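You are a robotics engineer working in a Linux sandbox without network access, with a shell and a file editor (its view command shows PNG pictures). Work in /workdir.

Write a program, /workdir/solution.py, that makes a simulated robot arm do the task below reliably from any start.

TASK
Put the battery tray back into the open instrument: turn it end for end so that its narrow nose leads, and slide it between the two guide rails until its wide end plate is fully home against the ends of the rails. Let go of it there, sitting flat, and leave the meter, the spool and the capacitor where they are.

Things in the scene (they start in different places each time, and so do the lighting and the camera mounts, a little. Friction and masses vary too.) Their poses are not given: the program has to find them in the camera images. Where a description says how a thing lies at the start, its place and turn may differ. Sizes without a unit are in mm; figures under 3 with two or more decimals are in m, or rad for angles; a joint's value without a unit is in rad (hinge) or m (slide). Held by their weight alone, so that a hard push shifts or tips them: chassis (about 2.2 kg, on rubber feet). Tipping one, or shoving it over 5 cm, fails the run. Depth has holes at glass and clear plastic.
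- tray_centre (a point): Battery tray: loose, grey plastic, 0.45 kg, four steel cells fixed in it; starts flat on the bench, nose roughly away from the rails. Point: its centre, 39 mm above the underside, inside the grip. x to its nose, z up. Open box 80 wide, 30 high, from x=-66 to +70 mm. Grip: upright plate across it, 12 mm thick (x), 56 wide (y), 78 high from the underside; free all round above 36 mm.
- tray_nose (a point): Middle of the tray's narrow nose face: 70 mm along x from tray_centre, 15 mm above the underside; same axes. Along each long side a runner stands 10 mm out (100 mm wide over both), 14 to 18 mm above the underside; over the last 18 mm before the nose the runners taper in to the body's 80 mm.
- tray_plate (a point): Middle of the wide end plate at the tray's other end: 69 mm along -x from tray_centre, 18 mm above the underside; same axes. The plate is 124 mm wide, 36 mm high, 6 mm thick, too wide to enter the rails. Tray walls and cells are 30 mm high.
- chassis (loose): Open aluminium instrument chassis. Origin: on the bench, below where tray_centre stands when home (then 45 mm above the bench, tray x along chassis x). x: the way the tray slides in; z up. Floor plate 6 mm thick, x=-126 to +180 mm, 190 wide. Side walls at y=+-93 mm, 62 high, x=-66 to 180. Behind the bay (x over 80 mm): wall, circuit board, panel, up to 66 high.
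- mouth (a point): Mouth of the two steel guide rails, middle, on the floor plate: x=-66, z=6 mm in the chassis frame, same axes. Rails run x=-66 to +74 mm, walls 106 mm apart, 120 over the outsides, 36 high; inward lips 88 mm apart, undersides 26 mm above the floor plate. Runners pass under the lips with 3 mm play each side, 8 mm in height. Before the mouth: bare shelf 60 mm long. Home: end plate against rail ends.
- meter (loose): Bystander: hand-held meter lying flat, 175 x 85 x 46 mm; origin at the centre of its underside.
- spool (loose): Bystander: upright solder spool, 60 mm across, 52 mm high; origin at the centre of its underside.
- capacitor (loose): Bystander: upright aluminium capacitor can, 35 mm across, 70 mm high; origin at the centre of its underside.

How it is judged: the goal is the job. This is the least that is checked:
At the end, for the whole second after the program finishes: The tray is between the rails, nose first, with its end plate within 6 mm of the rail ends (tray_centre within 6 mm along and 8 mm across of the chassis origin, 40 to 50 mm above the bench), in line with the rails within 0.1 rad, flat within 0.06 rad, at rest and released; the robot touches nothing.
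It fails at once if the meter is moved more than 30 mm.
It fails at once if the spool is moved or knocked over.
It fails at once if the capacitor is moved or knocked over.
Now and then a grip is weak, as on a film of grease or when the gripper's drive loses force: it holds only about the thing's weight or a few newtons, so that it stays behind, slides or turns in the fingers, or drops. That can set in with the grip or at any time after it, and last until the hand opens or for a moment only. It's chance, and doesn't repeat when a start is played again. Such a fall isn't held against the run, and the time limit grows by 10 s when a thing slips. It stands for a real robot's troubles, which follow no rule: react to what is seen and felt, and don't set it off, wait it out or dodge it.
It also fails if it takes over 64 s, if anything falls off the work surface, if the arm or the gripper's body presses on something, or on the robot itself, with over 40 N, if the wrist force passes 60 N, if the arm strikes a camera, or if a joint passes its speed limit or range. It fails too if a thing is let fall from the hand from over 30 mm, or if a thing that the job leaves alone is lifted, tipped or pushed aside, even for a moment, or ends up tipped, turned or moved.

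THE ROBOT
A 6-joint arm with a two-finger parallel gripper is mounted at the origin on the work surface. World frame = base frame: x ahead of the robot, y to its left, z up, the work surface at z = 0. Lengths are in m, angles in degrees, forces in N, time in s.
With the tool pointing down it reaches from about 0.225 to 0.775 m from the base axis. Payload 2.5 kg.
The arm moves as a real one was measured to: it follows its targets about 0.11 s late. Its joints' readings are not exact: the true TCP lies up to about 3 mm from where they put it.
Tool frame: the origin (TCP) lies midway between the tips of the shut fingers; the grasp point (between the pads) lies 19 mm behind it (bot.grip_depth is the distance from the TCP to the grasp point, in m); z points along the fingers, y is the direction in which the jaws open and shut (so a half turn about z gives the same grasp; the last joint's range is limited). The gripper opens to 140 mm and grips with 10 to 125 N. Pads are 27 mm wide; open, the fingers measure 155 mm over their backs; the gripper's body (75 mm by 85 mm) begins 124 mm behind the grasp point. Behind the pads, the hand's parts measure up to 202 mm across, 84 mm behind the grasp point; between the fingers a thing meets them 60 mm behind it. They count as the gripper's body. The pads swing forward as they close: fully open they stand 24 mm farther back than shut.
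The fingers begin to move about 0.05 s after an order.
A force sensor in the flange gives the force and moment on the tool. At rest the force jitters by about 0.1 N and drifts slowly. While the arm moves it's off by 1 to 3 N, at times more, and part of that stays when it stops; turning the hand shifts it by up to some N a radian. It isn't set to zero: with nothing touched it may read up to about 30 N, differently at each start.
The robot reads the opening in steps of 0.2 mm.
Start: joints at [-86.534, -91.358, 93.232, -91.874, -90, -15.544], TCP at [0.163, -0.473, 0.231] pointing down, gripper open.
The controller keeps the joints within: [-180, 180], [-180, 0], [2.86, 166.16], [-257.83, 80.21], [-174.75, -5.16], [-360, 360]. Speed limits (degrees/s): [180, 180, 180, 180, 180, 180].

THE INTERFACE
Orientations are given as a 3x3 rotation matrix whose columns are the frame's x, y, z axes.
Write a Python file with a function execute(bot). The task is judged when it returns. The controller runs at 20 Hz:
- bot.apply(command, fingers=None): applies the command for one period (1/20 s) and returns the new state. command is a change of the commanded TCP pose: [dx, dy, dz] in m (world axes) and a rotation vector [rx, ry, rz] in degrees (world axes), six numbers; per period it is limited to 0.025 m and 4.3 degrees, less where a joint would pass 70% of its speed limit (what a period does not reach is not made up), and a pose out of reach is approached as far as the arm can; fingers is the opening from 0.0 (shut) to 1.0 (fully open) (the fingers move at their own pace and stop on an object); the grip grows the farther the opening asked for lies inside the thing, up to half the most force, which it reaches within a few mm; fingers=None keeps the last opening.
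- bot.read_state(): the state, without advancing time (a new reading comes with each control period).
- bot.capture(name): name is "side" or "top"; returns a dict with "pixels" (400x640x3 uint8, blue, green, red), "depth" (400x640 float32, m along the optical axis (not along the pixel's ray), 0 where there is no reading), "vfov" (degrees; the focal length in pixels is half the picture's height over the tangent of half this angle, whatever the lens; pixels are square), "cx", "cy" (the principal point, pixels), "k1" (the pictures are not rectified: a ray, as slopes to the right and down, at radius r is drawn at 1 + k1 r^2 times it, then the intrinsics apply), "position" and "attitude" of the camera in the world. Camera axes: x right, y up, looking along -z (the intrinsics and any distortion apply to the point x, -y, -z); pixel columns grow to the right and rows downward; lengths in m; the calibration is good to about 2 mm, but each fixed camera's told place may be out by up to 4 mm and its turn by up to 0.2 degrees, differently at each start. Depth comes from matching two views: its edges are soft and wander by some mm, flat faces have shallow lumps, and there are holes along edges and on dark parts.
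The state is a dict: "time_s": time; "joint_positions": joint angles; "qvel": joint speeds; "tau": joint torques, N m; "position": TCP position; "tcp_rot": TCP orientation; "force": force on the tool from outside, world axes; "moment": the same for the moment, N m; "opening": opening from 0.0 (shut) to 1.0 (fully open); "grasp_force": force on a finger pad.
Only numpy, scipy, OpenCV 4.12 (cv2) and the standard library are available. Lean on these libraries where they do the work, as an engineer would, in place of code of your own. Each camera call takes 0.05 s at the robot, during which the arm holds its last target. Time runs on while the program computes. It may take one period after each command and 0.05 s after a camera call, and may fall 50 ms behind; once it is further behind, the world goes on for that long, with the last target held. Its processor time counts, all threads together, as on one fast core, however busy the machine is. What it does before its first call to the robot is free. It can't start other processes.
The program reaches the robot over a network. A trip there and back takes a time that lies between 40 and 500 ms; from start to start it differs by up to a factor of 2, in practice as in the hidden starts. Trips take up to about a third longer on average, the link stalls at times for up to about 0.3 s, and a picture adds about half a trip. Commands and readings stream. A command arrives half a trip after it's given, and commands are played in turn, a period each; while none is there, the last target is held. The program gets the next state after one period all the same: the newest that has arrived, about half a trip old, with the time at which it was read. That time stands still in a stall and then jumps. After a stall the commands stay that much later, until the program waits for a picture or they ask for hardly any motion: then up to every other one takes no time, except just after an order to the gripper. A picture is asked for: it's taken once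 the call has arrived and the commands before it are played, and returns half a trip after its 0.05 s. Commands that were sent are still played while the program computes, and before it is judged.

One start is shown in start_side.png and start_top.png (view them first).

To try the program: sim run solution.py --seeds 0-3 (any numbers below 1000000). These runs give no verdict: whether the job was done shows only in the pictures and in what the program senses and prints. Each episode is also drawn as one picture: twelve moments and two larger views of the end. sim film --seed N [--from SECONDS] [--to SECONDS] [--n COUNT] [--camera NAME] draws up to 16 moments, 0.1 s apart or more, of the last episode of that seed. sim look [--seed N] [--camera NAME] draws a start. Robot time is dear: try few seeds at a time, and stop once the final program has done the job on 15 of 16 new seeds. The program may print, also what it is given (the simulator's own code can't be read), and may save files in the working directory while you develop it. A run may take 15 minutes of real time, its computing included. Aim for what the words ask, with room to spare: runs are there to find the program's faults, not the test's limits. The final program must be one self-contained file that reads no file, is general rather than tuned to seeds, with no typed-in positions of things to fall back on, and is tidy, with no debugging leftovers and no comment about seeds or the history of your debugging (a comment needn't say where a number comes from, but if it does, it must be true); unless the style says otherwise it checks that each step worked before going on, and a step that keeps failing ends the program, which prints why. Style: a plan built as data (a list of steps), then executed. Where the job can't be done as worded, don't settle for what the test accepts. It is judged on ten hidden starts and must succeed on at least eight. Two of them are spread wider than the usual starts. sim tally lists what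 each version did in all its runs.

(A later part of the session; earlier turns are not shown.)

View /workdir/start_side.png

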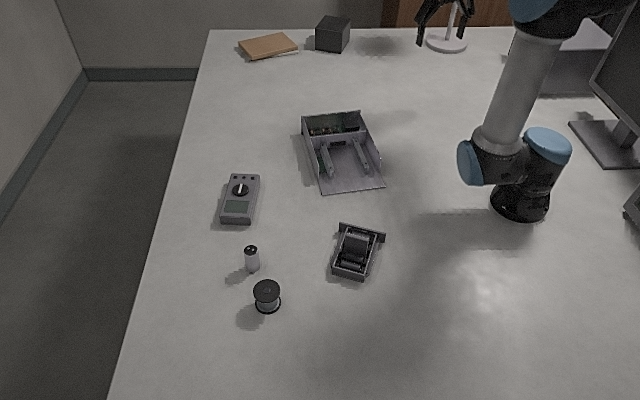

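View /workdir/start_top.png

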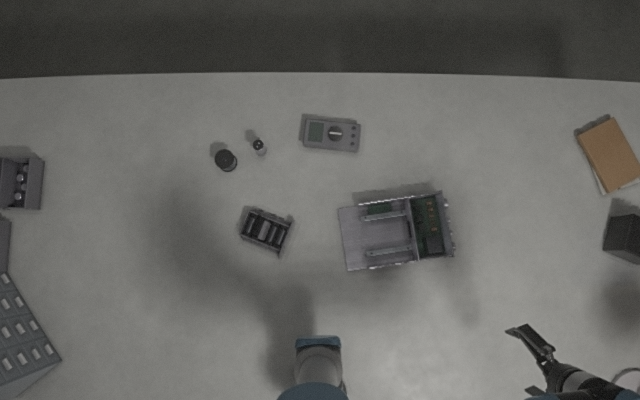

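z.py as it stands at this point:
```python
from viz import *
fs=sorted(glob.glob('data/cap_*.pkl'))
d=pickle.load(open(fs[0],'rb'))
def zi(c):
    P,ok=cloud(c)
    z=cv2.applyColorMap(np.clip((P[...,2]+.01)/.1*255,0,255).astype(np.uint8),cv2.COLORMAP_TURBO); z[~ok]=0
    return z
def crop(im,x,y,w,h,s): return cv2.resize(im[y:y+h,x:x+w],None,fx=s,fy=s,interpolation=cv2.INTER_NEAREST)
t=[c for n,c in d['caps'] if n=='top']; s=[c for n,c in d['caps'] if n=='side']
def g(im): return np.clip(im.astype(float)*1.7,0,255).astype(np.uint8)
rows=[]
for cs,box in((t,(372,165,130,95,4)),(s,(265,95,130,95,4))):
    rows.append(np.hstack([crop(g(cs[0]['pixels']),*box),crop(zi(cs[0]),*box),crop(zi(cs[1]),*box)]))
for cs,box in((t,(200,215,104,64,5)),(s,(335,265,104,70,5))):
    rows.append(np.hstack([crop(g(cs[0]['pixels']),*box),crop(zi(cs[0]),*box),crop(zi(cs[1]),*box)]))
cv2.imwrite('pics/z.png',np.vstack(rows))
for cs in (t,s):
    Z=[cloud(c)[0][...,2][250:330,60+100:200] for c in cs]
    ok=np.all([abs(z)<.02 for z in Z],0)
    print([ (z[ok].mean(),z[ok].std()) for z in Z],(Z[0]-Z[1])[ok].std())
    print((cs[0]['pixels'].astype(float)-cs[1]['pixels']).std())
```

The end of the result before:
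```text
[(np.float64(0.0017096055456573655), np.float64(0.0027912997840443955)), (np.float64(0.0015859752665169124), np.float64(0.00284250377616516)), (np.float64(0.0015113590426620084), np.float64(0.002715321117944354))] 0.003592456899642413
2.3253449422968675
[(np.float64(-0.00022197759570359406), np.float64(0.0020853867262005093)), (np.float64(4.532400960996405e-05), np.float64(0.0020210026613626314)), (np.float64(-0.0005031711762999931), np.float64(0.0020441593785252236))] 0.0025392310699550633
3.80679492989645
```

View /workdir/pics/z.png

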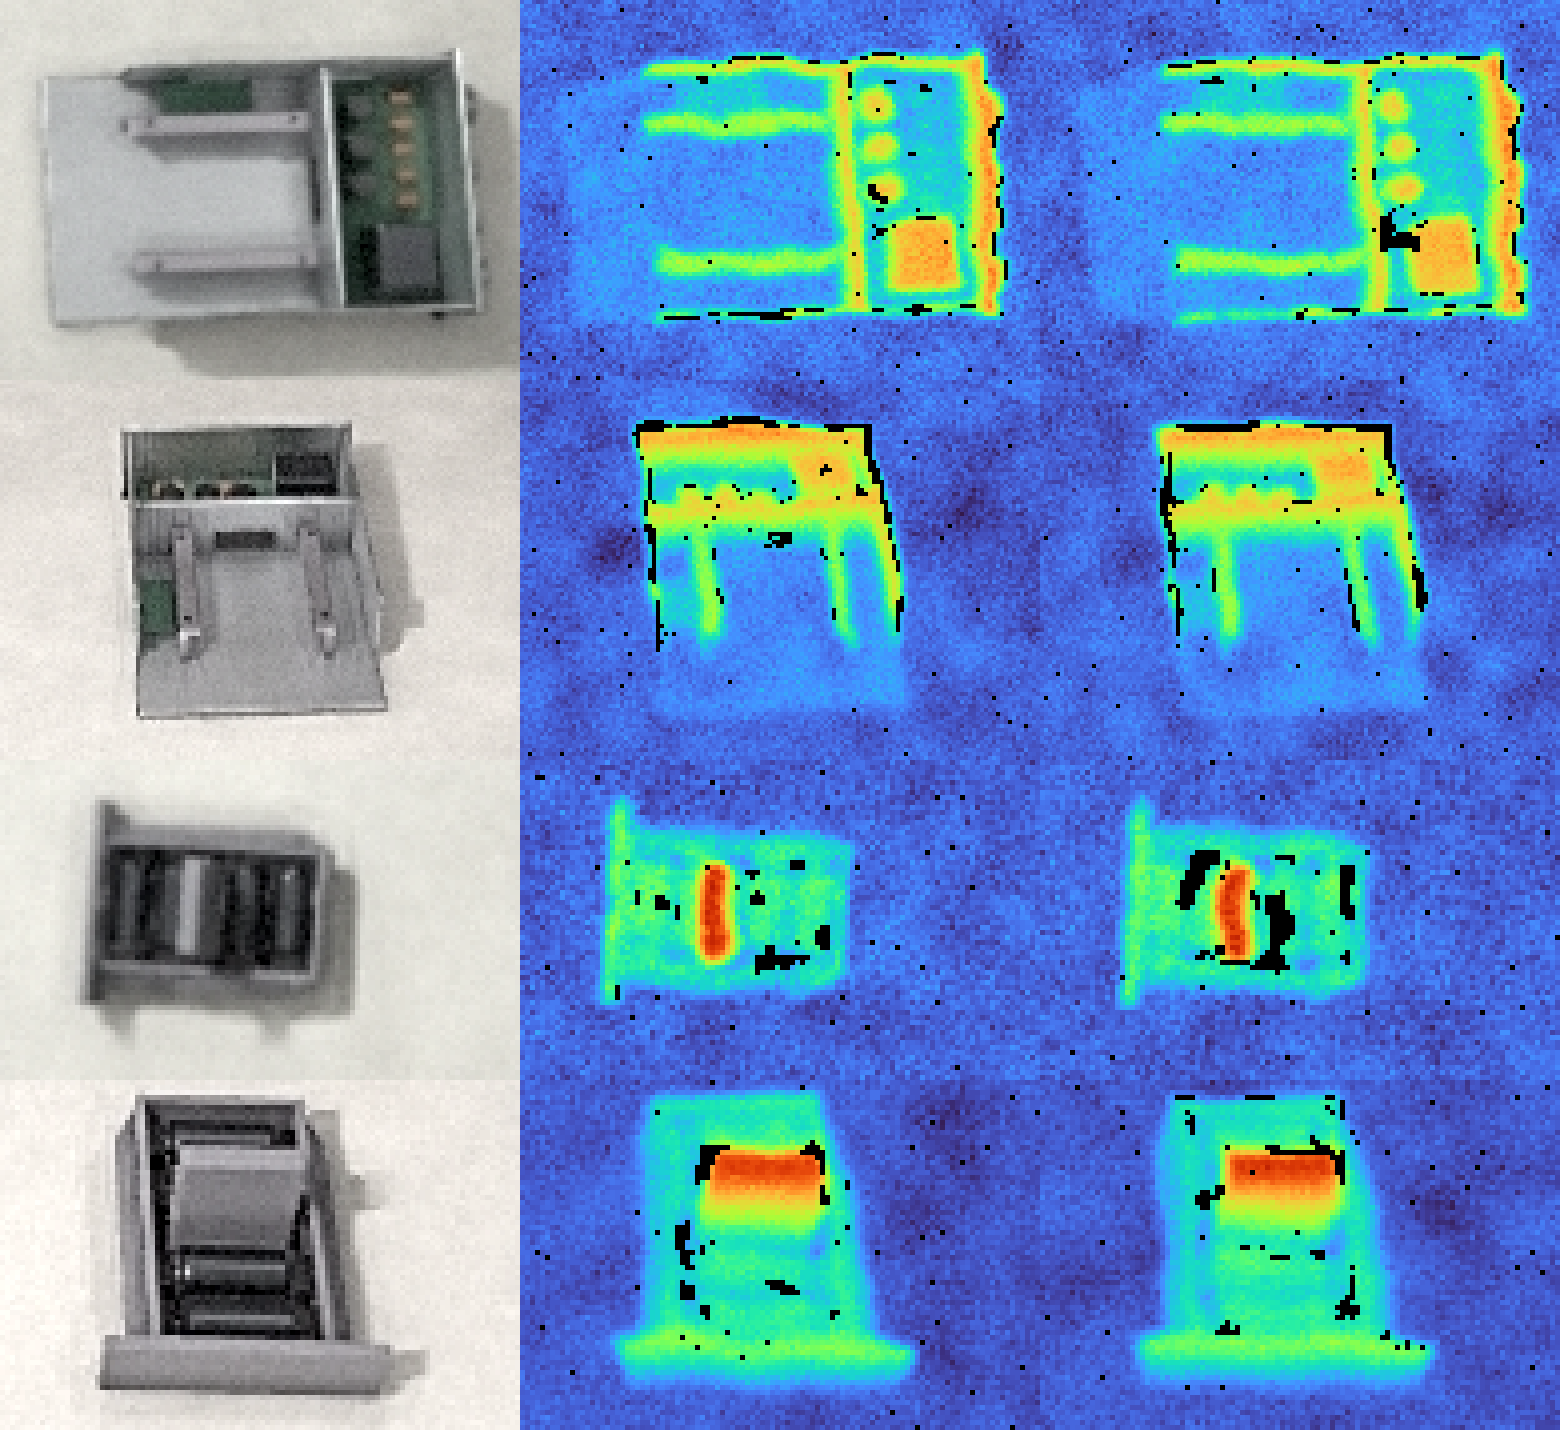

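```bash
cd /workdir; cat > vision.py <<'E'
import cv2
import numpy as np
from scipy.spatial.transform import Rotation

MM = 1e-3


def boxes(*rows):
    """Boxes given as (x0, x1, y0, y1, z0, z1) in mm, as an (n, 3, 2) array in m."""
    return np.array(rows, float).reshape(-1, 3, 2) * MM


TRAY = boxes((-66, 70, -40, 40, 0, 27),
             (-66, 70, -40, -37, 0, 30), (-66, 70, 37, 40, 0, 30), (67, 70, -40, 40, 0, 30),
             (-66, 55, -50, 50, 14, 18), (55, 64, -45, 45, 14, 18),
             (-72, -66, -62, 62, 0, 36), (-6, 6, -28, 28, 0, 78))
CHASSIS = boxes((-126, 180, -95, 95, 0, 6),
                (-66, 180, -95, -91, 0, 62), (-66, 180, 91, 95, 0, 62),
                (-66, 74, -60, -53, 6, 42), (-66, 74, 53, 60, 6, 42),
                (-66, 74, -60, -44, 32, 42), (-66, 74, 44, 60, 32, 42),
                (80, 84, -95, 95, 0, 62), (176, 180, -95, 95, 0, 66))
ELECTRONICS = boxes((88, 172, -88, 88, 0, 55))


def pose(xyz=(0, 0, 0), yaw=0.0):
    T = np.eye(4)
    T[:3, :3] = Rotation.from_euler("z", yaw).as_matrix()
    T[:3, 3] = xyz
    return T


def yaw_of(T):
    return np.arctan2(T[1, 0], T[0, 0])


def nudge(T, d):
    """T moved by (x, y, z, rx, ry, rz) in its own axes."""
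    D = np.eye(4)
    D[:3, :3] = Rotation.from_rotvec(d[3:]).as_matrix()
    D[:3, 3] = d[:3]
    return T @ D


def corners(model, T):
    pick = np.array(list(np.ndindex(2, 2, 2)))
    return model[:, np.arange(3), pick] @ T[:3, :3].T + T[:3, 3]


class View:
    """Averaged depth pictures of one camera, levelled so that the bench is z = 0."""

    def __init__(self, shots):
        shot = shots[0]
        stack = np.array([s["depth"] for s in shots])
        count = (stack > 0).sum(0)
        self.depth = (stack.sum(0) / np.maximum(count, 1)).astype(np.float32)
        self.valid = count * 2 > len(shots)
        self.focal = stack.shape[1] / 2 / np.tan(np.radians(shot["vfov"]) / 2)
        self.centre = np.array([shot["cx"], shot["cy"]])
        self.k1 = shot["k1"]
        self.R = np.array(shot["attitude"], float)
        self.origin = np.array(shot["position"], float)
        self.level()

    def rays(self, us, vs):
        xd, yd = np.meshgrid(np.float32((us - self.centre[0]) / self.focal),
                             np.float32((vs - self.centre[1]) / self.focal))
        rd2, scale = xd * xd + yd * yd, np.float32(1)
        for _ in range(4):
            scale = 1 + np.float32(self.k1) * rd2 / scale ** 2
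        return np.stack([xd / scale, -yd / scale, -np.ones_like(xd)], -1) @ np.float32(self.R.T)

    def project(self, P):
        q = (P - self.origin) @ self.R
        xy = np.stack([-q[..., 0], q[..., 1]], -1) / q[..., 2:]
        return self.centre + self.focal * xy * (1 + self.k1 * (xy ** 2).sum(-1, keepdims=True))

    def cloud(self, step=1):
        h, w = self.depth.shape
        P = self.origin + self.rays(np.arange(0, w, step), np.arange(0, h, step)) * self.depth[::step, ::step, None]
        return P[self.valid[::step, ::step]]

    def level(self):
        P = self.cloud(3)
        P = P[(np.hypot(P[:, 0], P[:, 1]) < 0.85) & (P[:, 0] > 0.2)]
        A = np.c_[P[:, :2], np.ones(len(P))]
        plane = np.zeros(3)
        for band in (0.015, 0.006, 0.004):
            on = abs(P[:, 2] - A @ plane) < band
            plane = np.linalg.lstsq(A[on], P[on, 2], rcond=None)[0]
        self.plane = plane
        self.R = Rotation.from_rotvec([-plane[1], plane[0], 0]).as_matrix() @ self.R
        self.origin[2] -= plane @ [*self.origin[:2], 1]


class Patch:
    """The part of a view around a model, against which renderings are compared."""
    OVER = 2
    BLUR = 1.0

    def __init__(self, view, model, T, scenery=(), ignore=()):
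        self.view, self.model = view, model
        uv = view.project(corners(model, T).reshape(-1, 3))
        size = view.depth.shape[::-1]
        self.lo = np.clip(uv.min(0).astype(int) - 7, 0, np.array(size) - 2)
        hi = np.clip(uv.max(0).astype(int) + 8, self.lo + 2, size)
        self.size = tuple(int(n) for n in hi - self.lo)
        window = np.s_[self.lo[1]:hi[1], self.lo[0]:hi[0]]
        self.rays = view.rays(*(a - 0.5 + (np.arange(n * self.OVER) + 0.5) / self.OVER
                                for a, n in zip(self.lo, self.size)))
        self.backdrop = np.float32(-view.origin[2]) / self.rays[..., 2]
        for other in scenery:
            self.backdrop = self.cast(*other, self.backdrop)
        self.seen = view.depth[window]
        own = self.cast(model, T, self.backdrop)
        hidden = np.zeros(own.shape, bool)
        for other in ignore:
            hidden |= self.cast(*other, own) < own
        hidden = self.shrink(np.float32(hidden)) > 0
        height = view.origin[2] + self.shrink(self.rays[..., 2]) * self.seen
        hidden |= view.valid[window] & (height > T[2, 3] + 0.1)
        near = cv2.dilate(np.uint8(self.shrink(np.float32(own < self.backdrop)) > 0), np.ones((11, 11))) > 0
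        self.use = view.valid[window] & near & (cv2.dilate(np.uint8(hidden), np.ones((3, 3))) == 0)

    def shrink(self, image):
        return cv2.resize(image, self.size, interpolation=cv2.INTER_AREA)

    def cast(self, model, T, behind):
        depth = behind.copy()
        eye = (self.view.origin - T[:3, 3]) @ T[:3, :3]
        local = self.rays @ np.float32(T[:3, :3])
        inverse = np.ascontiguousarray(np.moveaxis(1 / (local + np.float32(1e-9)), -1, 0))
        uv = (self.view.project(corners(model, T)) - self.lo + 0.5) * self.OVER
        spans = np.maximum(np.c_[uv.min(1) - 1, uv.max(1) + 2], 0).astype(int)
        for box, (u0, v0, u1, v1) in zip(np.float32(model - eye[:, None]), spans):
            a = inverse[:, v0:v1, u0:u1] * box[:, 0, None, None]
            b = inverse[:, v0:v1, u0:u1] * box[:, 1, None, None]
            enter, leave = np.minimum(a, b).max(0), np.maximum(a, b).min(0)
            part = depth[v0:v1, u0:u1]
            np.copyto(part, enter, where=(enter < leave) & (enter < part))
        return depth

    def render(self, T):
        return cv2.GaussianBlur(self.shrink(self.cast(self.model, T, self.backdrop)), (0, 0), self.BLUR)

    def residual(self, T):
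        return (self.render(T) - self.seen)[self.use]


FLAT, FREE = (0, 1, 5), (0, 1, 2, 3, 4, 5)


def refine(patch, T, axes, rounds=6):
    steps = np.diag([1.5 * MM] * 3 + [0.02] * 3)[list(axes)]
    for i in range(rounds):
        r = patch.residual(T)
        if i % 2 == 0:
            J = np.array([patch.residual(nudge(T, s)) - patch.residual(nudge(T, -s)) for s in steps]).T / 2
        w = 1 / (1 + (r / (6 * MM)) ** 2)
        d = np.linalg.lstsq(J.T @ (J * w[:, None]), -J.T @ (w * r), rcond=None)[0]
        T = nudge(T, np.clip(d, -4, 4) @ steps)
    return T, np.minimum(abs(patch.residual(T)), 0.02).mean()


CELL = 4 * MM
MAP_LO, MAP_SHAPE = np.array([0.0, -0.8]), (240, 400)


def height_map(view):
    P = view.cloud()
    ij = np.round((P[:, :2] - MAP_LO) / CELL).astype(int)
    keep = (ij >= 0).all(1) & (ij < MAP_SHAPE).all(1) & (P[:, 2] > -0.02) & (P[:, 2] < 0.1)
    H = np.full(MAP_SHAPE, -1, np.float32)
    np.maximum.at(H, tuple(ij[keep].T), np.float32(P[keep, 2]))
    for _ in range(2):
        H = np.where(H < -0.5, cv2.dilate(H, np.ones((3, 3))), H)
    return np.maximum(H, 0)


def model_heights(model, T, xy):
    p = (xy - T[:2, 3]) @ T[:2, :2]
    H = np.zeros(p.shape[:-1], np.float32)
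    for (x0, x1), (y0, y1), (_, top) in model:
        inside = ((abs(p[..., 0] - (x0 + x1) / 2) <= max(x1 - x0, CELL) / 2)
                  & (abs(p[..., 1] - (y0 + y1) / 2) <= max(y1 - y0, CELL) / 2))
        H[inside] = np.maximum(H[inside], top + T[2, 3])
    return H


MAP_XY = MAP_LO + CELL * np.stack(np.indices(MAP_SHAPE), -1)
IN_REACH = abs(np.linalg.norm(MAP_XY, axis=-1) - 0.5) < 0.28


def search(H, model, turns):
    n = int(np.linalg.norm(corners(model, np.eye(4))[..., :2], axis=-1).max() / CELL) + 2
    xy = CELL * (np.stack(np.indices((2 * n + 1,) * 2), -1) - n)
    H = cv2.copyMakeBorder(cv2.GaussianBlur(H, (0, 0), 1), n, n, n, n, cv2.BORDER_CONSTANT)
    best = (-np.inf, None)
    for yaw in np.arange(turns) * 2 * np.pi / turns:
        template = cv2.GaussianBlur(model_heights(model, pose(yaw=yaw), xy), (0, 0), 1)
        template = cv2.GaussianBlur(template,(0,0),0.7) - cv2.GaussianBlur(template,(0,0),4)
        score = cv2.matchTemplate(H, template, cv2.TM_CCORR) / (template ** 2).sum() * IN_REACH
        at = np.unravel_index(score.argmax(), MAP_SHAPE)
        if score[at] > best[0]:
            best = (score[at], pose((*MAP_XY[at], 0), yaw))
    return best
E
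cat > t1.py <<'E'
from vision import *
import pickle,glob,time
cv2.setNumThreads(1)
np.set_printoptions(precision=2,suppress=True,linewidth=160)
def f(T): return np.r_[T[:3,3]*1e3,np.degrees(Rotation.from_matrix(T[:3,:3]).as_euler('xyz'))]
accC=[];accT=[];res=[]
for fn in sorted(glob.glob('data/cap_*.pkl')):
    d=pickle.load(open(fn,'rb'))
    t0=time.time()
    V={n:View([c for m,c in d['caps'] if m==n]) for n in('top','side')}
    H=height_map(V['top']);t1=time.time()
    s,C=search(H,np.r_[CHASSIS,boxes((84,176,-90,90,0,35))],60);t2=time.time()
    Hm=H*(model_heights(boxes((-135,195,-105,105,0,6)),C,MAP_XY)==0)
    s2,T=search(Hm,TRAY,36);t3=time.time()
    print(fn,s,s2,f(C),f(T),t1-t0,t2-t1,t3-t2,[v.plane*1e3 for v in V.values()])
    row=[];out={}
    for n,v in V.items():
        t0=time.time()
        c,e=refine(Patch(v,CHASSIS,C,ignore=[(ELECTRONICS,C)]),C,FLAT)
        p=Patch(v,CHASSIS,c,ignore=[(ELECTRONICS,c)]);c,e=refine(p,c,FLAT,4)
        t,e2=refine(Patch(v,TRAY,T),T,FLAT,8)
        p2=Patch(v,TRAY,t);t6,e6=refine(p2,t,FREE)
        print('  ',n,f(c),'%.2f'%(e*1e3),f(t),'%.2f'%(e2*1e3),f(t6),'%.2f'%(e6*1e3),time.time()-t0)
        out[n]=(c,t)
        for pp,tt in((p,c),(p2,t)):
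            r=(pp.render(tt)-pp.seen)*pp.use
            im=cv2.applyColorMap(np.uint8(np.clip(128+r/.02*128,0,255)),cv2.COLORMAP_JET);im[~pp.use]=0
            o=np.zeros((110,130 if pp is p else 80,3),np.uint8);o[:im.shape[0],:im.shape[1]]=im[:110,:o.shape[1]];row.append(o)
        if n=='top':
            P=v.cloud()
            accC.append((P-c[:3,3])@c[:3,:3]);accT.append((P-t[:3,3])@t[:3,:3])
    res.append(np.hstack(row))
    pickle.dump(out,open(fn.replace('cap_','fit_'),'wb'))
cv2.imwrite('pics/res.png',cv2.resize(np.vstack(res[:4]),None,fx=3,fy=3,interpolation=cv2.INTER_NEAREST))
P=np.vstack(accC)*1e3
m=(P[:,0]>-50)&(P[:,0]<60)
print([(y,round(float(np.median(P[m&(abs(P[:,1]-y)<1),2])))) for y in range(-104,105,4)])
m=(abs(P[:,1])<35)
print([(x,round(float(np.median(P[m&(abs(P[:,0]-x)<1),2])))) for x in range(-140,200,4)])
P=np.vstack(accT)*1e3
m=(abs(P[:,1])<20)
print([(x,round(float(np.median(P[m&(abs(P[:,0]-x)<1.5),2])))) for x in range(-80,80,3)])
E
OMP_NUM_THREADS=1 python3 t1.py
```

View /workdir/pics/res.png

```text
data/cap_1799218300761.pkl 1.106602 1.7681292 [ 540. -316.    0.    0.    0.  -84.] [428. 272.   0.   0.   0. -90.] 0.40833282470703125 0.42465925216674805 0.17527270317077637 [array([ 0.1 , -2.32,  2.21]), array([ 0.79, -3.64,  0.02])]
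   top [ 538.51 -306.54    0.      0.      0.    -86.88] 5.26 [429.05 270.63   0.     0.     0.   -90.66] 3.10 [429.42 271.38  -2.5    1.96   0.51 -90.58] 2.60 0.2690727710723877
   side [ 536.65 -292.28    0.      0.      0.    -85.75] 5.18 [427.95 272.72   0.     0.     0.   -91.38] 3.25 [427.56 272.57  -1.29  -1.28   0.34 -91.77] 3.04 0.294219970703125
data/cap_1799218302265.pkl 1.1668422 1.8433942 [ 580. -244.    0.    0.    0. -102.] [540. 396.   0.   0.   0. -70.] 0.24290871620178223 0.40230560302734375 0.17244482040405273 [array([0.86, 1.23, 2.17]), array([-3.33,  1.71, -0.22])]
   top [ 578.39 -235.      0.      0.      0.   -105.19] 4.79 [536.23 391.18   0.     0.     0.   -73.34] 3.07 [535.97 392.19  -2.26  -0.28   0.83 -73.37] 2.75 0.3593881130218506
   side [ 581.46 -224.81    0.      0.      0.   -105.82] 5.36 [535.88 391.07   0.     0.     0.   -73.36] 2.69 [535.43 390.7   -0.88  -1.     0.01 -73.62] 2.62 0.3392066955566406
data/cap_1799218302339.pkl 1.1500709 1.7059362 [ 648. -212.    0.    0.    0.  -72.] [480. 156.   0.   0.   0. -40.] 0.15800905227661133 0.3357429504394531 0.1767878532409668 [array([-0.86,  3.76, -3.24]), array([-1.12,  0.09, -5.04])]
   top [ 641.72 -202.54    0.      0.      0.    -73.39] 5.00 [479.65 156.47   0.     0.     0.   -43.2 ] 3.37 [479.39 156.56  -2.99  -1.02   0.83 -43.53] 2.99 0.37429308891296387
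   side [ 641.   -198.3     0.      0.      0.    -74.24] 4.15 [481.88 149.14   0.     0.     0.   -43.95] 2.92 [481.49 148.9   -0.08  -0.97   0.1  -44.17] 2.88 0.3375825881958008
data/cap_1799218302450.pkl 1.1471742 1.7697451 [ 548. -368.    0.    0.    0. -102.] [476. 360.   0.   0.   0.  60.] 0.23566460609436035 0.39078283309936523 0.16180896759033203 [array([ 2.82, -0.13,  7.91]), array([ 3.79,  1.91, -3.57])]
   top [ 547.69 -356.25    0.      0.      0.   -103.63] 4.88 [474.89 355.86   0.     0.     0.    65.86] 3.35 [474.83 356.51  -3.53   0.7   -0.04  66.04] 2.70 0.3280365467071533
   side [ 554.19 -344.27    0.      0.      0.   -103.55] 4.68 [477.3  359.3    0.     0.     0.    65.92] 2.84 [477.28 358.56  -1.84  -0.08   0.1   65.98] 2.59 0.37336015701293945
data/cap_1799218309471.pkl 1.1476443 1.8037723 [ 524. -324.    0.    0.    0. -102.] [ 500.  204.    0.    0.    0. -120.] 0.1582200527191162 0.3930244445800781 0.15995430946350098 [array([-1.01, -0.61, -0.71]), array([-1.4 ,  2.93, -3.99])]
   top [ 522.68 -313.3     0.      0.      0.   -103.98] 4.99 [ 497.92  201.79    0.      0.      0.   -123.37] 3.07 [ 498.48  202.76   -1.65    0.54    1.25 -123.38] 2.85 0.3704705238342285
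   side [ 530.5  -309.36    0.      0.      0.   -103.94] 5.35 [ 499.83  199.4     0.      0.      0.   -123.85] 2.93 [ 500.09  198.46   -1.33    0.9    -0.21 -123.8 ] 2.78 0.30797553062438965
data/cap_1799218311590.pkl 1.1864972 1.8983508 [ 512. -156.    0.    0.    0.  -96.] [440. 180.   0.   0.   0. -40.] 0.23495769500732422 0.40279150009155273 0.14272809028625488 [array([-0.55,  0.61, -5.35]), array([ 0.68,  2.11, -0.21])]
   top [ 508.82 -148.94    0.      0.      0.    -96.89] 4.66 [440.   178.21   0.     0.     0.   -44.14] 2.85 [439.46 178.67  -1.19  -0.87   0.63 -44.42] 2.76 0.18589210510253906
   side [ 511.98 -136.23    0.      0.      0.    -97.26] 4.28 [440.85 176.61   0.     0.     0.   -44.24] 2.98 [440.27 175.98  -1.65  -0.86   0.38 -44.53] 2.81 0.31871652603149414
[(-104, 0), (-100, 2), (-96, 16), (-92, 34), (-88, 22), (-84, 11), (-80, 8), (-76, 6), (-72, 7), (-68, 7), (-64, 11), (-60, 24), (-56, 33), (-52, 34), (-48, 31), (-44, 23), (-40, 14), (-36, 8), (-32, 7), (-28, 6), (-24, 6), (-20, 6), (-16, 6), (-12, 6), (-8, 6), (-4, 6), (0, 6), (4, 7), (8, 6), (12, 7), (16, 7), (20, 6), (24, 6), (28, 6), (32, 6), (36, 6), (40, 6), (44, 10), (48, 23), (52, 35), (56, 34), (60, 30), (64, 22), (68, 17), (72, 15), (76, 13), (80, 13), (84, 12), (88, 16), (92, 33), (96, 45), (100, 39), (104, 26)]
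[(-140, 3), (-136, 6), (-132, 6), (-128, 6), (-124, 7), (-120, 6), (-116, 7), (-112, 7), (-108, 7), (-104, 7), (-100, 7), (-96, 7), (-92, 6), (-88, 6), (-84, 6), (-80, 7), (-76, 7), (-72, 6), (-68, 6), (-64, 6), (-60, 6), (-56, 6), (-52, 6), (-48, 7), (-44, 6), (-40, 6), (-36, 6), (-32, 6), (-28, 6), (-24, 6), (-20, 6), (-16, 6), (-12, 6), (-8, 6), (-4, 6), (0, 6), (4, 6), (8, 6), (12, 6), (16, 6), (20, 6), (24, 6), (28, 6), (32, 6), (36, 6), (40, 6), (44, 6), (48, 6), (52, 6), (56, 7), (60, 13), (64, 27), (68, 41), (72, 40), (76, 33), (80, 25), (84, 26), (88, 28), (92, 32), (96, 35), (100, 30), (104, 29), (108, 27), (112, 21), (116, 19), (120, 16), (124, 15), (128, 16), (132, 17), (136, 18), (140, 18), (144, 17), (148, 15), (152, 15), (156, 15), (160, 15), (164, 29), (168, 36), (172, 52), (176, 48), (180, 42), (184, 34), (188, 23), (192, 24), (196, 9)]
[(-80, 4), (-77, 10), (-74, 17), (-71, 23), (-68, 30), (-65, 31), (-62, 29), (-59, 28), (-56, 28), (-53, 29), (-50, 29), (-47, 29), (-44, 27), (-41, 26), (-38, 24), (-35, 23), (-32, 23), (-29, 27), (-26, 28), (-23, 29), (-20, 30), (-17, 29), (-14, 32), (-11, 29), (-8, 54), (-5, 63), (-2, 73), (1, 75), (4, 71), (7, 53), (10, 27), (13, 24), (16, 27), (19, 28), (22, 29), (25, 29), (28, 28), (31, 25), (34, 23), (37, 23), (40, 24), (43, 26), (46, 28), (49, 28), (52, 28), (55, 27), (58, 25), (61, 21), (64, 20), (67, 19), (70, 12), (73, 4), (76, 1), (79, 0)]
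```

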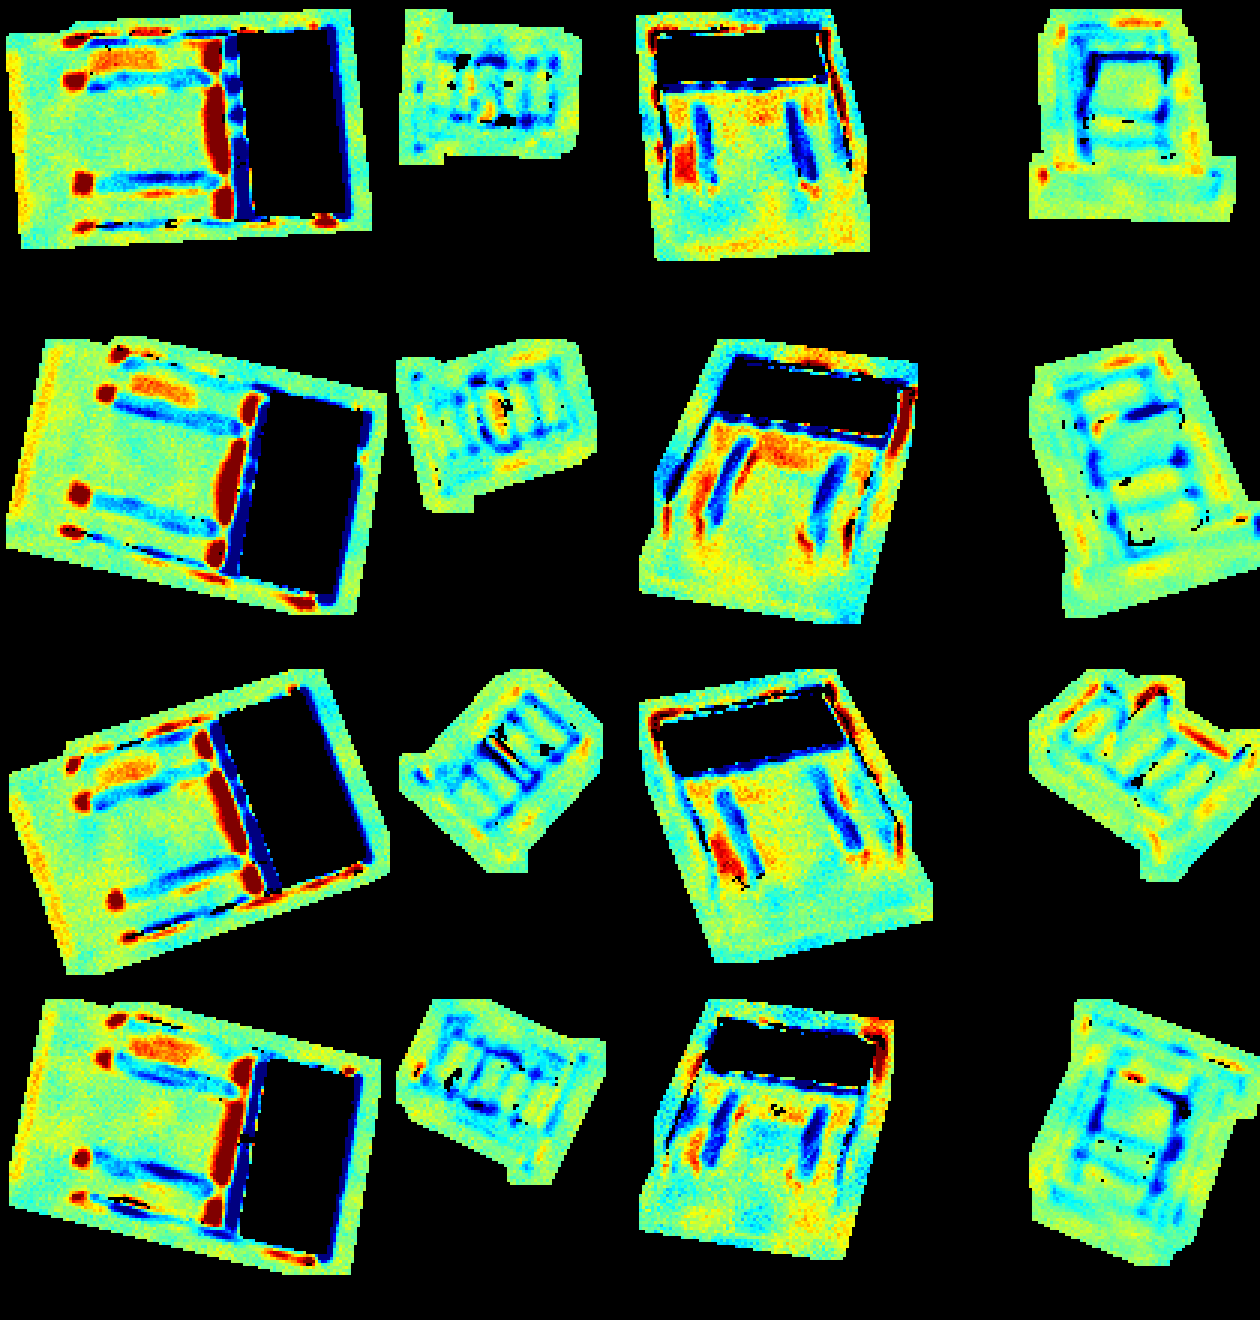

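```bash
cd /workdir; cat > t2.py <<'E'
from vision import *
import vision,pickle,glob,time
from scipy.optimize import least_squares
np.set_printoptions(precision=2,suppress=True,linewidth=160)
def f(T): return np.r_[T[:3,3]*1e3,np.degrees(Rotation.from_matrix(T[:3,:3]).as_euler('xyz'))]
def chas(p):
    rail,w0,wt,wh,p0,p1,ph,st,lip,bz=p
    return boxes((-126, 180, -95, 95, 0, 6),(-66, 180, -93-st/2, -93+st/2, 0, 62), (-66, 180, 93-st/2, 93+st/2, 0, 62),
      (-66, 74, -60, -53, 6, rail), (-66, 74, 53, 60, 6, rail),(-66, 74, -60, -lip, 32, rail), (-66, 74, lip, 60, 32, rail),
      (w0,w0+wt, -95, 95, 0, wh), (p0,p1, -95, 95, 0, ph),(-45,25,63,88,0,bz))
def tray(p):
    fl,a,b,hw,hl,ch,wt=p
    return boxes((-66, 70, -40, 40, 0, fl),(-66, 70, -40, -40+wt, 0, 30), (-66, 70, 40-wt, 40, 0, 30), (70-wt, 70, -40, 40, 0, 30),
             (-66, 55, -50, 50, 14, 18), (55, 64, -45, 45, 14, 18),(-72, -66, -62, 62, 0, 36), (-6, 6, -28, 28, 0, 78),
             *[(x-hw,x+hw,-hl,hl,0,ch) for x in(-b,-a,a,b)])
D=[]
pc=np.array([36,80,4,55,176,180,66,4,44,14.]);pt=np.array([10,22,50,10,32,29,3.])
for fn in sorted(glob.glob('data/cap_*.pkl')):
    d=pickle.load(open(fn,'rb'));o=pickle.load(open(fn.replace('cap_','fit_'),'rb'))
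    for n in('top','side'):
        D.append([View([c for m,c in d['caps'] if m==n]),nudge(o['top'][0],np.array([-.014,0,0,0,0,0])),o[n][1]])
for it in range(3):
    PC=[];PT=[]
    for e in D:
        v=e[0]
        p=Patch(v,chas(pc),e[1],ignore=[(ELECTRONICS,e[1])]);e[1],a=refine(p,e[1],FLAT,8);PC.append(p)
        p=Patch(v,tray(pt),e[2]);e[2],b=refine(p,e[2],FLAT,4);PT.append(p)
        if it==2: print(f(e[1]),'%.2f'%(a*1e3),f(e[2]),'%.2f'%(b*1e3))
    def fit(fn,p0,PP,k):
        def r(p):
            out=[]
            for pa,e in zip(PP,D): pa.model=fn(p);out.append(pa.residual(e[k]))
            return np.concatenate(out)
        def J(p): return np.array([(r(p+s)-r(p-s))/2 for s in np.eye(len(p))]).T
        return least_squares(r,p0,J,loss='cauchy',f_scale=.006,max_nfev=5).x
    pc=fit(chas,pc,PC,1);pt=fit(tray,pt,PT,2);print(pc,pt)
    for b in(.6,.8,1,1.2,1.4):
        Patch.BLUR=b;print(b,[np.mean([np.minimum(abs(p.residual(e[k])),.02).mean() for p,e in zip(PP[j::2],D[j::2])]).round(5) for PP,k in((PC,1),(PT,2)) for j in(0,1)])
    Patch.BLUR=1
res=[]
for i in range(0,8,2):
  row=[]
  for j in(i,i+1):
    for pp,tt,w in((PC[j],D[j][1],130),(PT[j],D[j][2],80)):
            r=(pp.render(tt)-pp.seen)*pp.use
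            im=cv2.applyColorMap(np.uint8(np.clip(128+r/.02*128,0,255)),cv2.COLORMAP_JET);im[~pp.use]=0
            o=np.zeros((110,w,3),np.uint8);o[:im.shape[0],:im.shape[1]]=im[:110,:w];row.append(o)
  res.append(np.hstack(row))
cv2.imwrite('pics/res.png',cv2.resize(np.vstack(res[:4]),None,fx=3,fy=3,interpolation=cv2.INTER_NEAREST))
E
OMP_NUM_THREADS=1 python3 t2.py
```

View /workdir/pics/res.png

```text
[ 35.45  77.64   3.14  56.88 179.13 184.67  64.23   3.03  44.24  15.94] [-2.88 22.87 49.85  9.67 28.26 27.51  3.32]
0.6 [np.float32(0.00328), np.float32(0.00416), np.float32(0.00349), np.float32(0.00359)]
0.8 [np.float32(0.00298), np.float32(0.00385), np.float32(0.00319), np.float32(0.00332)]
1 [np.float32(0.00279), np.float32(0.00363), np.float32(0.003), np.float32(0.0031)]
1.2 [np.float32(0.00274), np.float32(0.00353), np.float32(0.0029), np.float32(0.00296)]
1.4 [np.float32(0.00281), np.float32(0.0036), np.float32(0.00289), np.float32(0.00289)]
[ 35.36  77.4    2.56  55.94 179.7  185.59  63.63   3.01  44.26  15.88] [-2.88 22.73 49.71 10.02 24.75 27.89  3.41]
0.6 [np.float32(0.0032), np.float32(0.0041), np.float32(0.00282), np.float32(0.00296)]
0.8 [np.float32(0.00292), np.float32(0.0038), np.float32(0.00257), np.float32(0.00272)]
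1 [np.float32(0.00274), np.float32(0.00358), np.float32(0.00244), np.float32(0.00255)]
1.2 [np.float32(0.00269), np.float32(0.00351), np.float32(0.00241), np.float32(0.00247)]
1.4 [np.float32(0.00278), np.float32(0.00361), np.float32(0.00248), np.float32(0.00246)]
[ 538.04 -290.12    0.      0.      0.    -87.55] 2.75 [429.   270.42   0.     0.     0.   -90.61] 2.42
[ 535.93 -289.74    0.      0.      0.    -86.56] 3.75 [428.09 272.75   0.     0.     0.   -91.59] 2.84
[ 582.8  -221.01    0.      0.      0.   -106.34] 2.63 [536.29 390.96   0.     0.     0.   -73.22] 2.49
[ 582.7  -220.78    0.      0.      0.   -107.37] 3.44 [535.81 390.86   0.     0.     0.   -73.32] 2.27
[ 637.77 -189.5     0.      0.      0.    -74.05] 2.84 [479.95 156.     0.     0.     0.   -43.5 ] 2.33
[ 640.59 -197.36    0.      0.      0.    -74.2 ] 3.27 [481.99 149.2    0.     0.     0.   -44.04] 2.71
[ 550.61 -344.45    0.      0.      0.   -103.66] 2.60 [474.86 355.78   0.     0.     0.    66.21] 2.65
[ 554.81 -342.32    0.      0.      0.   -103.91] 3.70 [477.54 359.26   0.     0.     0.    66.11] 2.44
[ 525.79 -301.35    0.      0.      0.   -104.56] 2.66 [ 497.64  201.59    0.      0.      0.   -123.29] 2.31
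[ 531.98 -306.29    0.      0.      0.   -104.59] 3.92 [ 499.82  199.41    0.      0.      0.   -123.99] 2.38
[ 510.1  -137.46    0.      0.      0.    -97.1 ] 2.90 [440.18 178.1    0.     0.     0.   -44.11] 2.45
[ 511.81 -135.17    0.      0.      0.    -97.33] 3.40 [441.   176.69   0.     0.     0.   -44.39] 2.43
[ 35.36  77.41   1.65  56.11 179.8  186.04  63.35   3.    44.27  15.87] [-2.88 22.73 49.71 10.02 24.75 27.89  3.41]
0.6 [np.float32(0.00318), np.float32(0.0041), np.float32(0.00286), np.float32(0.00295)]
0.8 [np.float32(0.0029), np.float32(0.0038), np.float32(0.00259), np.float32(0.00269)]
1 [np.float32(0.00273), np.float32(0.00358), np.float32(0.00244), np.float32(0.00252)]
1.2 [np.float32(0.00268), np.float32(0.00351), np.float32(0.0024), np.float32(0.00241)]
1.4 [np.float32(0.00276), np.float32(0.00361), np.float32(0.00246), np.float32(0.0024)]
```

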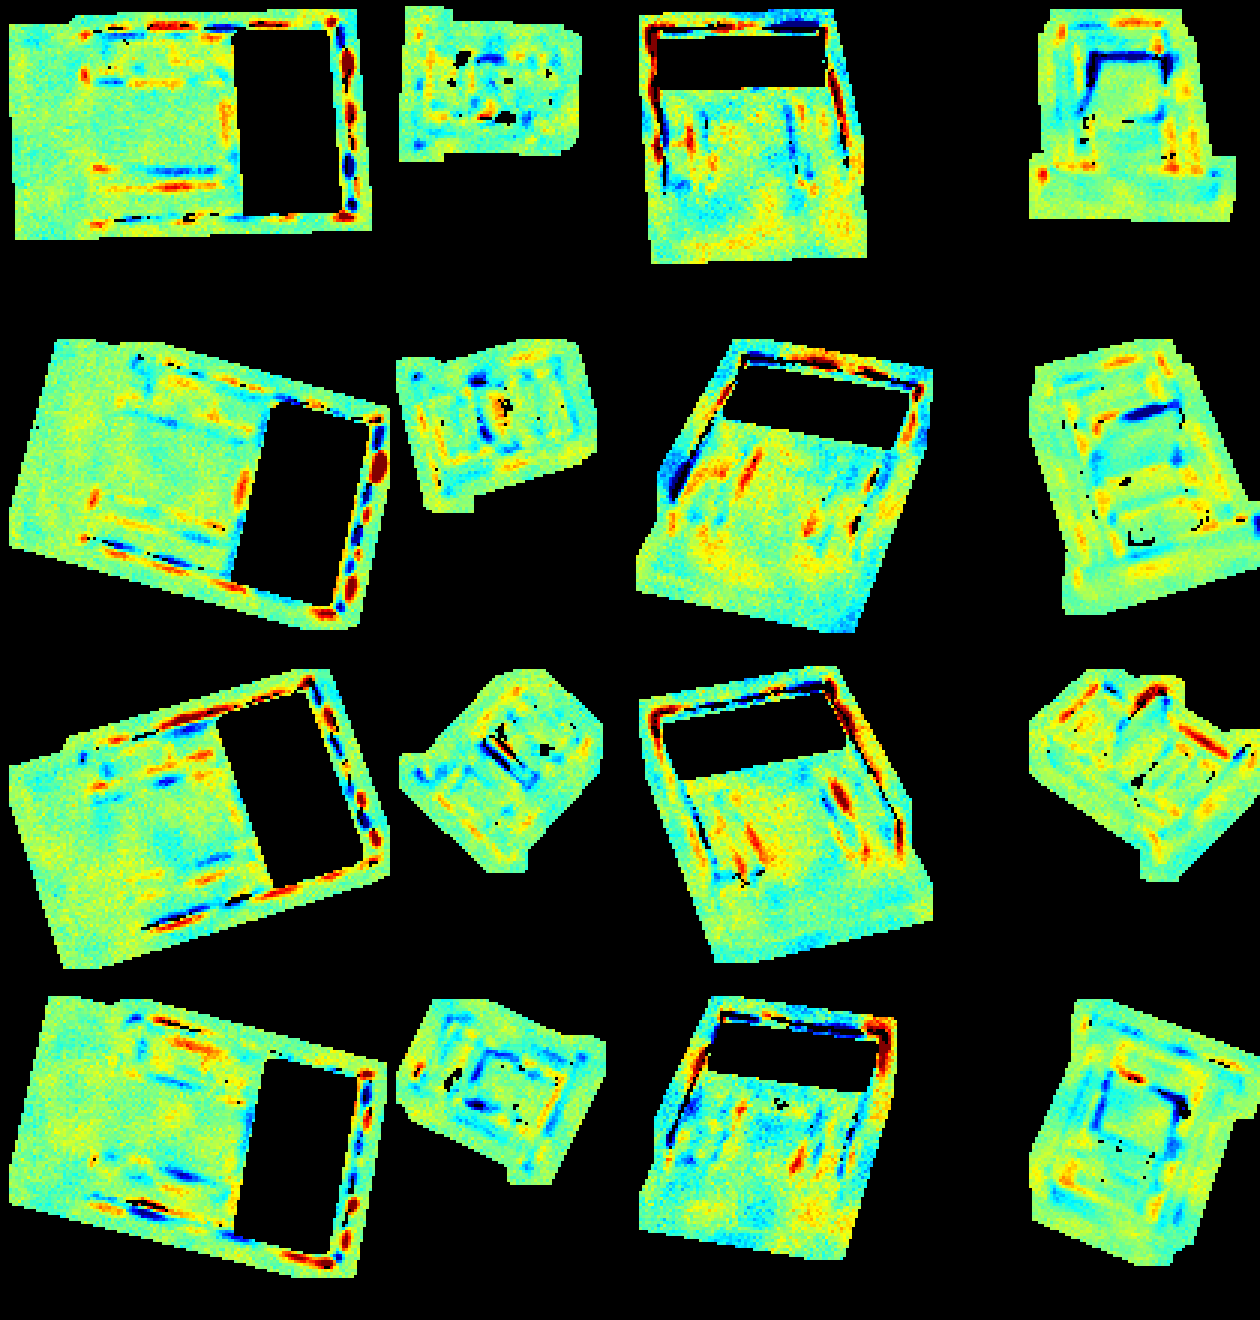

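```bash
cd /workdir; python3 - <<'E'
s=open('vision.py').read()
a=s.index('TRAY = ');b=s.index('def pose')
s=s[:a]+'''TRAY = boxes((-66, 70, -40, 40, 0, 3),
             (-66, 70, -40, -37, 0, 30), (-66, 70, 37, 40, 0, 30), (67, 70, -40, 40, 0, 30),
             *[(x - 10, x + 10, -25, 25, 0, 28) for x in (-50, -23, 23, 50)],
             (-66, 55, -50, 50, 14, 18), (55, 64, -45, 45, 14, 18),
             (-72, -66, -62, 62, 0, 36), (-6, 6, -28, 28, 0, 78))
CHASSIS = boxes((-126, 180, -95, 95, 0, 6),
                (-66, 180, -94.5, -91.5, 0, 62), (-66, 180, 91.5, 94.5, 0, 62),
                (-66, 74, -60, -53, 6, 36), (-66, 74, 53, 60, 6, 36),
                (-66, 74, -60, -44, 32, 36), (-66, 74, 44, 60, 32, 36),
                (-45, 25, 63, 88, 0, 16), (80, 83, -95, 95, 0, 56), (180, 186, -95, 95, 0, 65))
ELECTRONICS = boxes((92, 172, -88, 88, 0, 50), (188, 200, -88, 88, 0, 55))


'''+s[b:]
s=s.replace('BLUR = 1.0','BLUR = 1.2')
a=s.index('def search')
s=s[:a]+'''def search(H, model, turns):
    """The pose at which the model's top view correlates best with a height map."""
    n = int(np.linalg.norm(corners(model, np.eye(4))[..., :2], axis=-1).max() / CELL) + 5
    xy = CELL * (np.stack(np.indices((2 * n + 1,) * 2), -1) - n)
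    H = cv2.copyMakeBorder(cv2.GaussianBlur(H, (0, 0), 1), n, n, n, n, cv2.BORDER_CONSTANT)
    upright = cv2.GaussianBlur(model_heights(model, np.eye(4), xy), (0, 0), 1.2)
    best = (-np.inf, None)
    for yaw in np.arange(turns) * 360 / turns:
        template = cv2.warpAffine(upright, cv2.getRotationMatrix2D((n, n), yaw, 1), upright.shape)
        score = cv2.matchTemplate(H + np.float32(1e-3), template + np.float32(1e-3), cv2.TM_CCORR_NORMED) * IN_REACH
        at = np.unravel_index(score.argmax(), MAP_SHAPE)
        if score[at] > best[0]:
            best = (score[at], pose((*MAP_XY[at], 0), np.radians(yaw)))
    return best
'''
open('vision.py','w').write(s)
E
sed -i 's/boxes((84,176,-90,90,0,35))/boxes((84,176,-90,90,0,28))/; s/pickle.dump(out.*//; /^P=np.vstack/,$d' t1.py; OMP_NUM_THREADS=1 python3 t1.py
```

```bash
cd /workdir; for s in 10 11 12 13 14 15 16 17 18 19 20 21; do sim look --seed $s --camera top; done; ls pics; sim tally
```

```text
data/cap_1799218300761.pkl 0.9005547 0.97971857 [ 540. -304.    0.    0.    0.  -84.] [428. 272.   0.   0.   0. -90.] 0.5826683044433594 0.464768648147583 0.16480231285095215 [array([ 0.1 , -2.32,  2.21]), array([ 0.79, -3.64,  0.02])]
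   top [ 538.   -290.03    0.      0.      0.    -87.52] 2.83 [428.96 270.44   0.     0.     0.   -90.51] 2.36 [429.55 270.76  -0.47   2.15   0.4  -90.65] 2.21 0.20714759826660156
   side [ 536.06 -287.98    0.      0.      0.    -86.17] 3.68 [428.06 272.79   0.     0.     0.   -91.61] 2.78 [427.8  272.89  -0.09  -1.24   0.27 -91.86] 2.70 0.3203928470611572
data/cap_1799218302265.pkl 0.9000133 0.9735121 [ 584. -232.    0.    0.    0. -108.] [536. 396.   0.   0.   0. -70.] 0.21512055397033691 0.5181143283843994 0.16240906715393066 [array([0.86, 1.23, 2.17]), array([-3.33,  1.71, -0.22])]
   top [ 582.99 -220.16    0.      0.      0.   -106.35] 2.34 [536.21 390.88   0.     0.     0.   -73.09] 2.40 [536.02 391.31  -0.07  -0.58   0.78 -73.02] 2.38 0.3749876022338867
   side [ 583.12 -219.01    0.      0.      0.   -107.41] 3.34 [535.82 390.91   0.     0.     0.   -73.37] 2.22 [535.59 390.95   0.63  -0.87  -0.07 -73.51] 2.18 0.46137046813964844
data/cap_1799218302339.pkl 0.7860868 0.98779994 [ 644. -200.    0.    0.    0.  -72.] [480. 156.   0.   0.   0. -40.] 0.11618709564208984 0.5376570224761963 0.1667346954345703 [array([-0.86,  3.76, -3.24]), array([-1.12,  0.09, -5.04])]
   top [ 637.43 -187.87    0.      0.      0.    -73.87] 2.72 [480.03 155.87   0.     0.     0.   -43.35] 2.32 [479.69 155.92  -0.32  -0.56   0.42 -43.4 ] 2.30 0.4338672161102295
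   side [ 639.92 -195.01    0.      0.      0.    -74.2 ] 3.10 [482.   149.12   0.     0.     0.   -44.03] 2.58 [481.85 149.4    1.5   -0.73  -0.09 -44.03] 2.29 0.3623034954071045
data/cap_1799218302450.pkl 0.9040601 0.97592455 [ 552. -356.    0.    0.    0. -102.] [476. 360.   0.   0.   0.  70.] 0.19103240966796875 0.4992358684539795 0.18232059478759766 [array([ 2.82, -0.13,  7.91]), array([ 3.79,  1.91, -3.57])]
   top [ 550.93 -343.2     0.      0.      0.   -103.68] 2.49 [474.7  355.85   0.     0.     0.    66.23] 2.57 [474.67 356.35  -1.2    0.68  -0.4   66.07] 2.49 0.34320640563964844
   side [ 555.16 -340.42    0.      0.      0.   -103.82] 3.73 [477.51 359.25   0.     0.     0.    66.15] 2.38 [477.5  359.2   -0.39   0.18  -0.33  66.07] 2.35 0.316913366317749
data/cap_1799218309471.pkl 0.9043844 0.9791551 [ 524. -312.    0.    0.    0. -102.] [ 500.  204.    0.    0.    0. -120.] 0.10848021507263184 0.45662617683410645 0.176863431930542 [array([-1.01, -0.61, -0.71]), array([-1.4 ,  2.93, -3.99])]
   top [ 526.04 -299.95    0.      0.      0.   -104.54] 2.46 [ 497.6   201.62    0.      0.      0.   -123.3 ] 2.25 [ 498.19  201.91    0.59    0.72    1.09 -123.46] 2.14 0.3988330364227295
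   side [ 532.33 -304.32    0.      0.      0.   -104.44] 3.76 [ 499.79  199.47    0.      0.      0.   -124.02] 2.22 [ 499.86  198.97   -0.2     0.71   -0.49 -123.95] 2.22 0.34993982315063477
data/cap_1799218311590.pkl 0.9137358 0.9854486 [ 512. -148.    0.    0.    0.  -96.] [440. 180.   0.   0.   0. -40.] 0.19292259216308594 0.5248579978942871 0.17210745811462402 [array([-0.55,  0.61, -5.35]), array([ 0.68,  2.11, -0.21])]
   top [ 510.12 -137.21    0.      0.      0.    -97.04] 2.70 [440.06 178.06   0.     0.     0.   -44.19] 2.44 [440.2  177.84   1.22  -0.07  -0.19 -44.13] 2.35 0.3663976192474365
   side [ 512.1  -133.27    0.      0.      0.    -97.17] 3.31 [440.98 176.69   0.     0.     0.   -44.33] 2.31 [440.67 176.54  -0.24  -0.61   0.13 -44.41] 2.31 0.40210509300231934
```

```text
picture: /workdir/pics/look_1.png
picture: /workdir/pics/look_2.png
picture: /workdir/pics/look_3.png
picture: /workdir/pics/look_4.png
picture: /workdir/pics/look_5.png
picture: /workdir/pics/look_6.png
picture: /workdir/pics/look_7.png
picture: /workdir/pics/look_8.png
picture: /workdir/pics/look_9.png
picture: /workdir/pics/look_10.png
picture: /workdir/pics/look_11.png
picture: /workdir/pics/look_12.png
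all.png
look_1.png
look_10.png
look_11.png
look_12.png
look_2.png
look_3.png
look_4.png
look_5.png
look_6.png
look_7.png
look_8.png
look_9.png
res.png
v0.png
v1.png
v2.png
v3.png
v4.png
v5.png
z.png
version 1, cap.py: 6 runs, on seeds 0-5; peak wrist force 0 N, highest fall 0 mm, largest shift of a thing to be left alone 0 mm
The program as it stands hasn't run.
```

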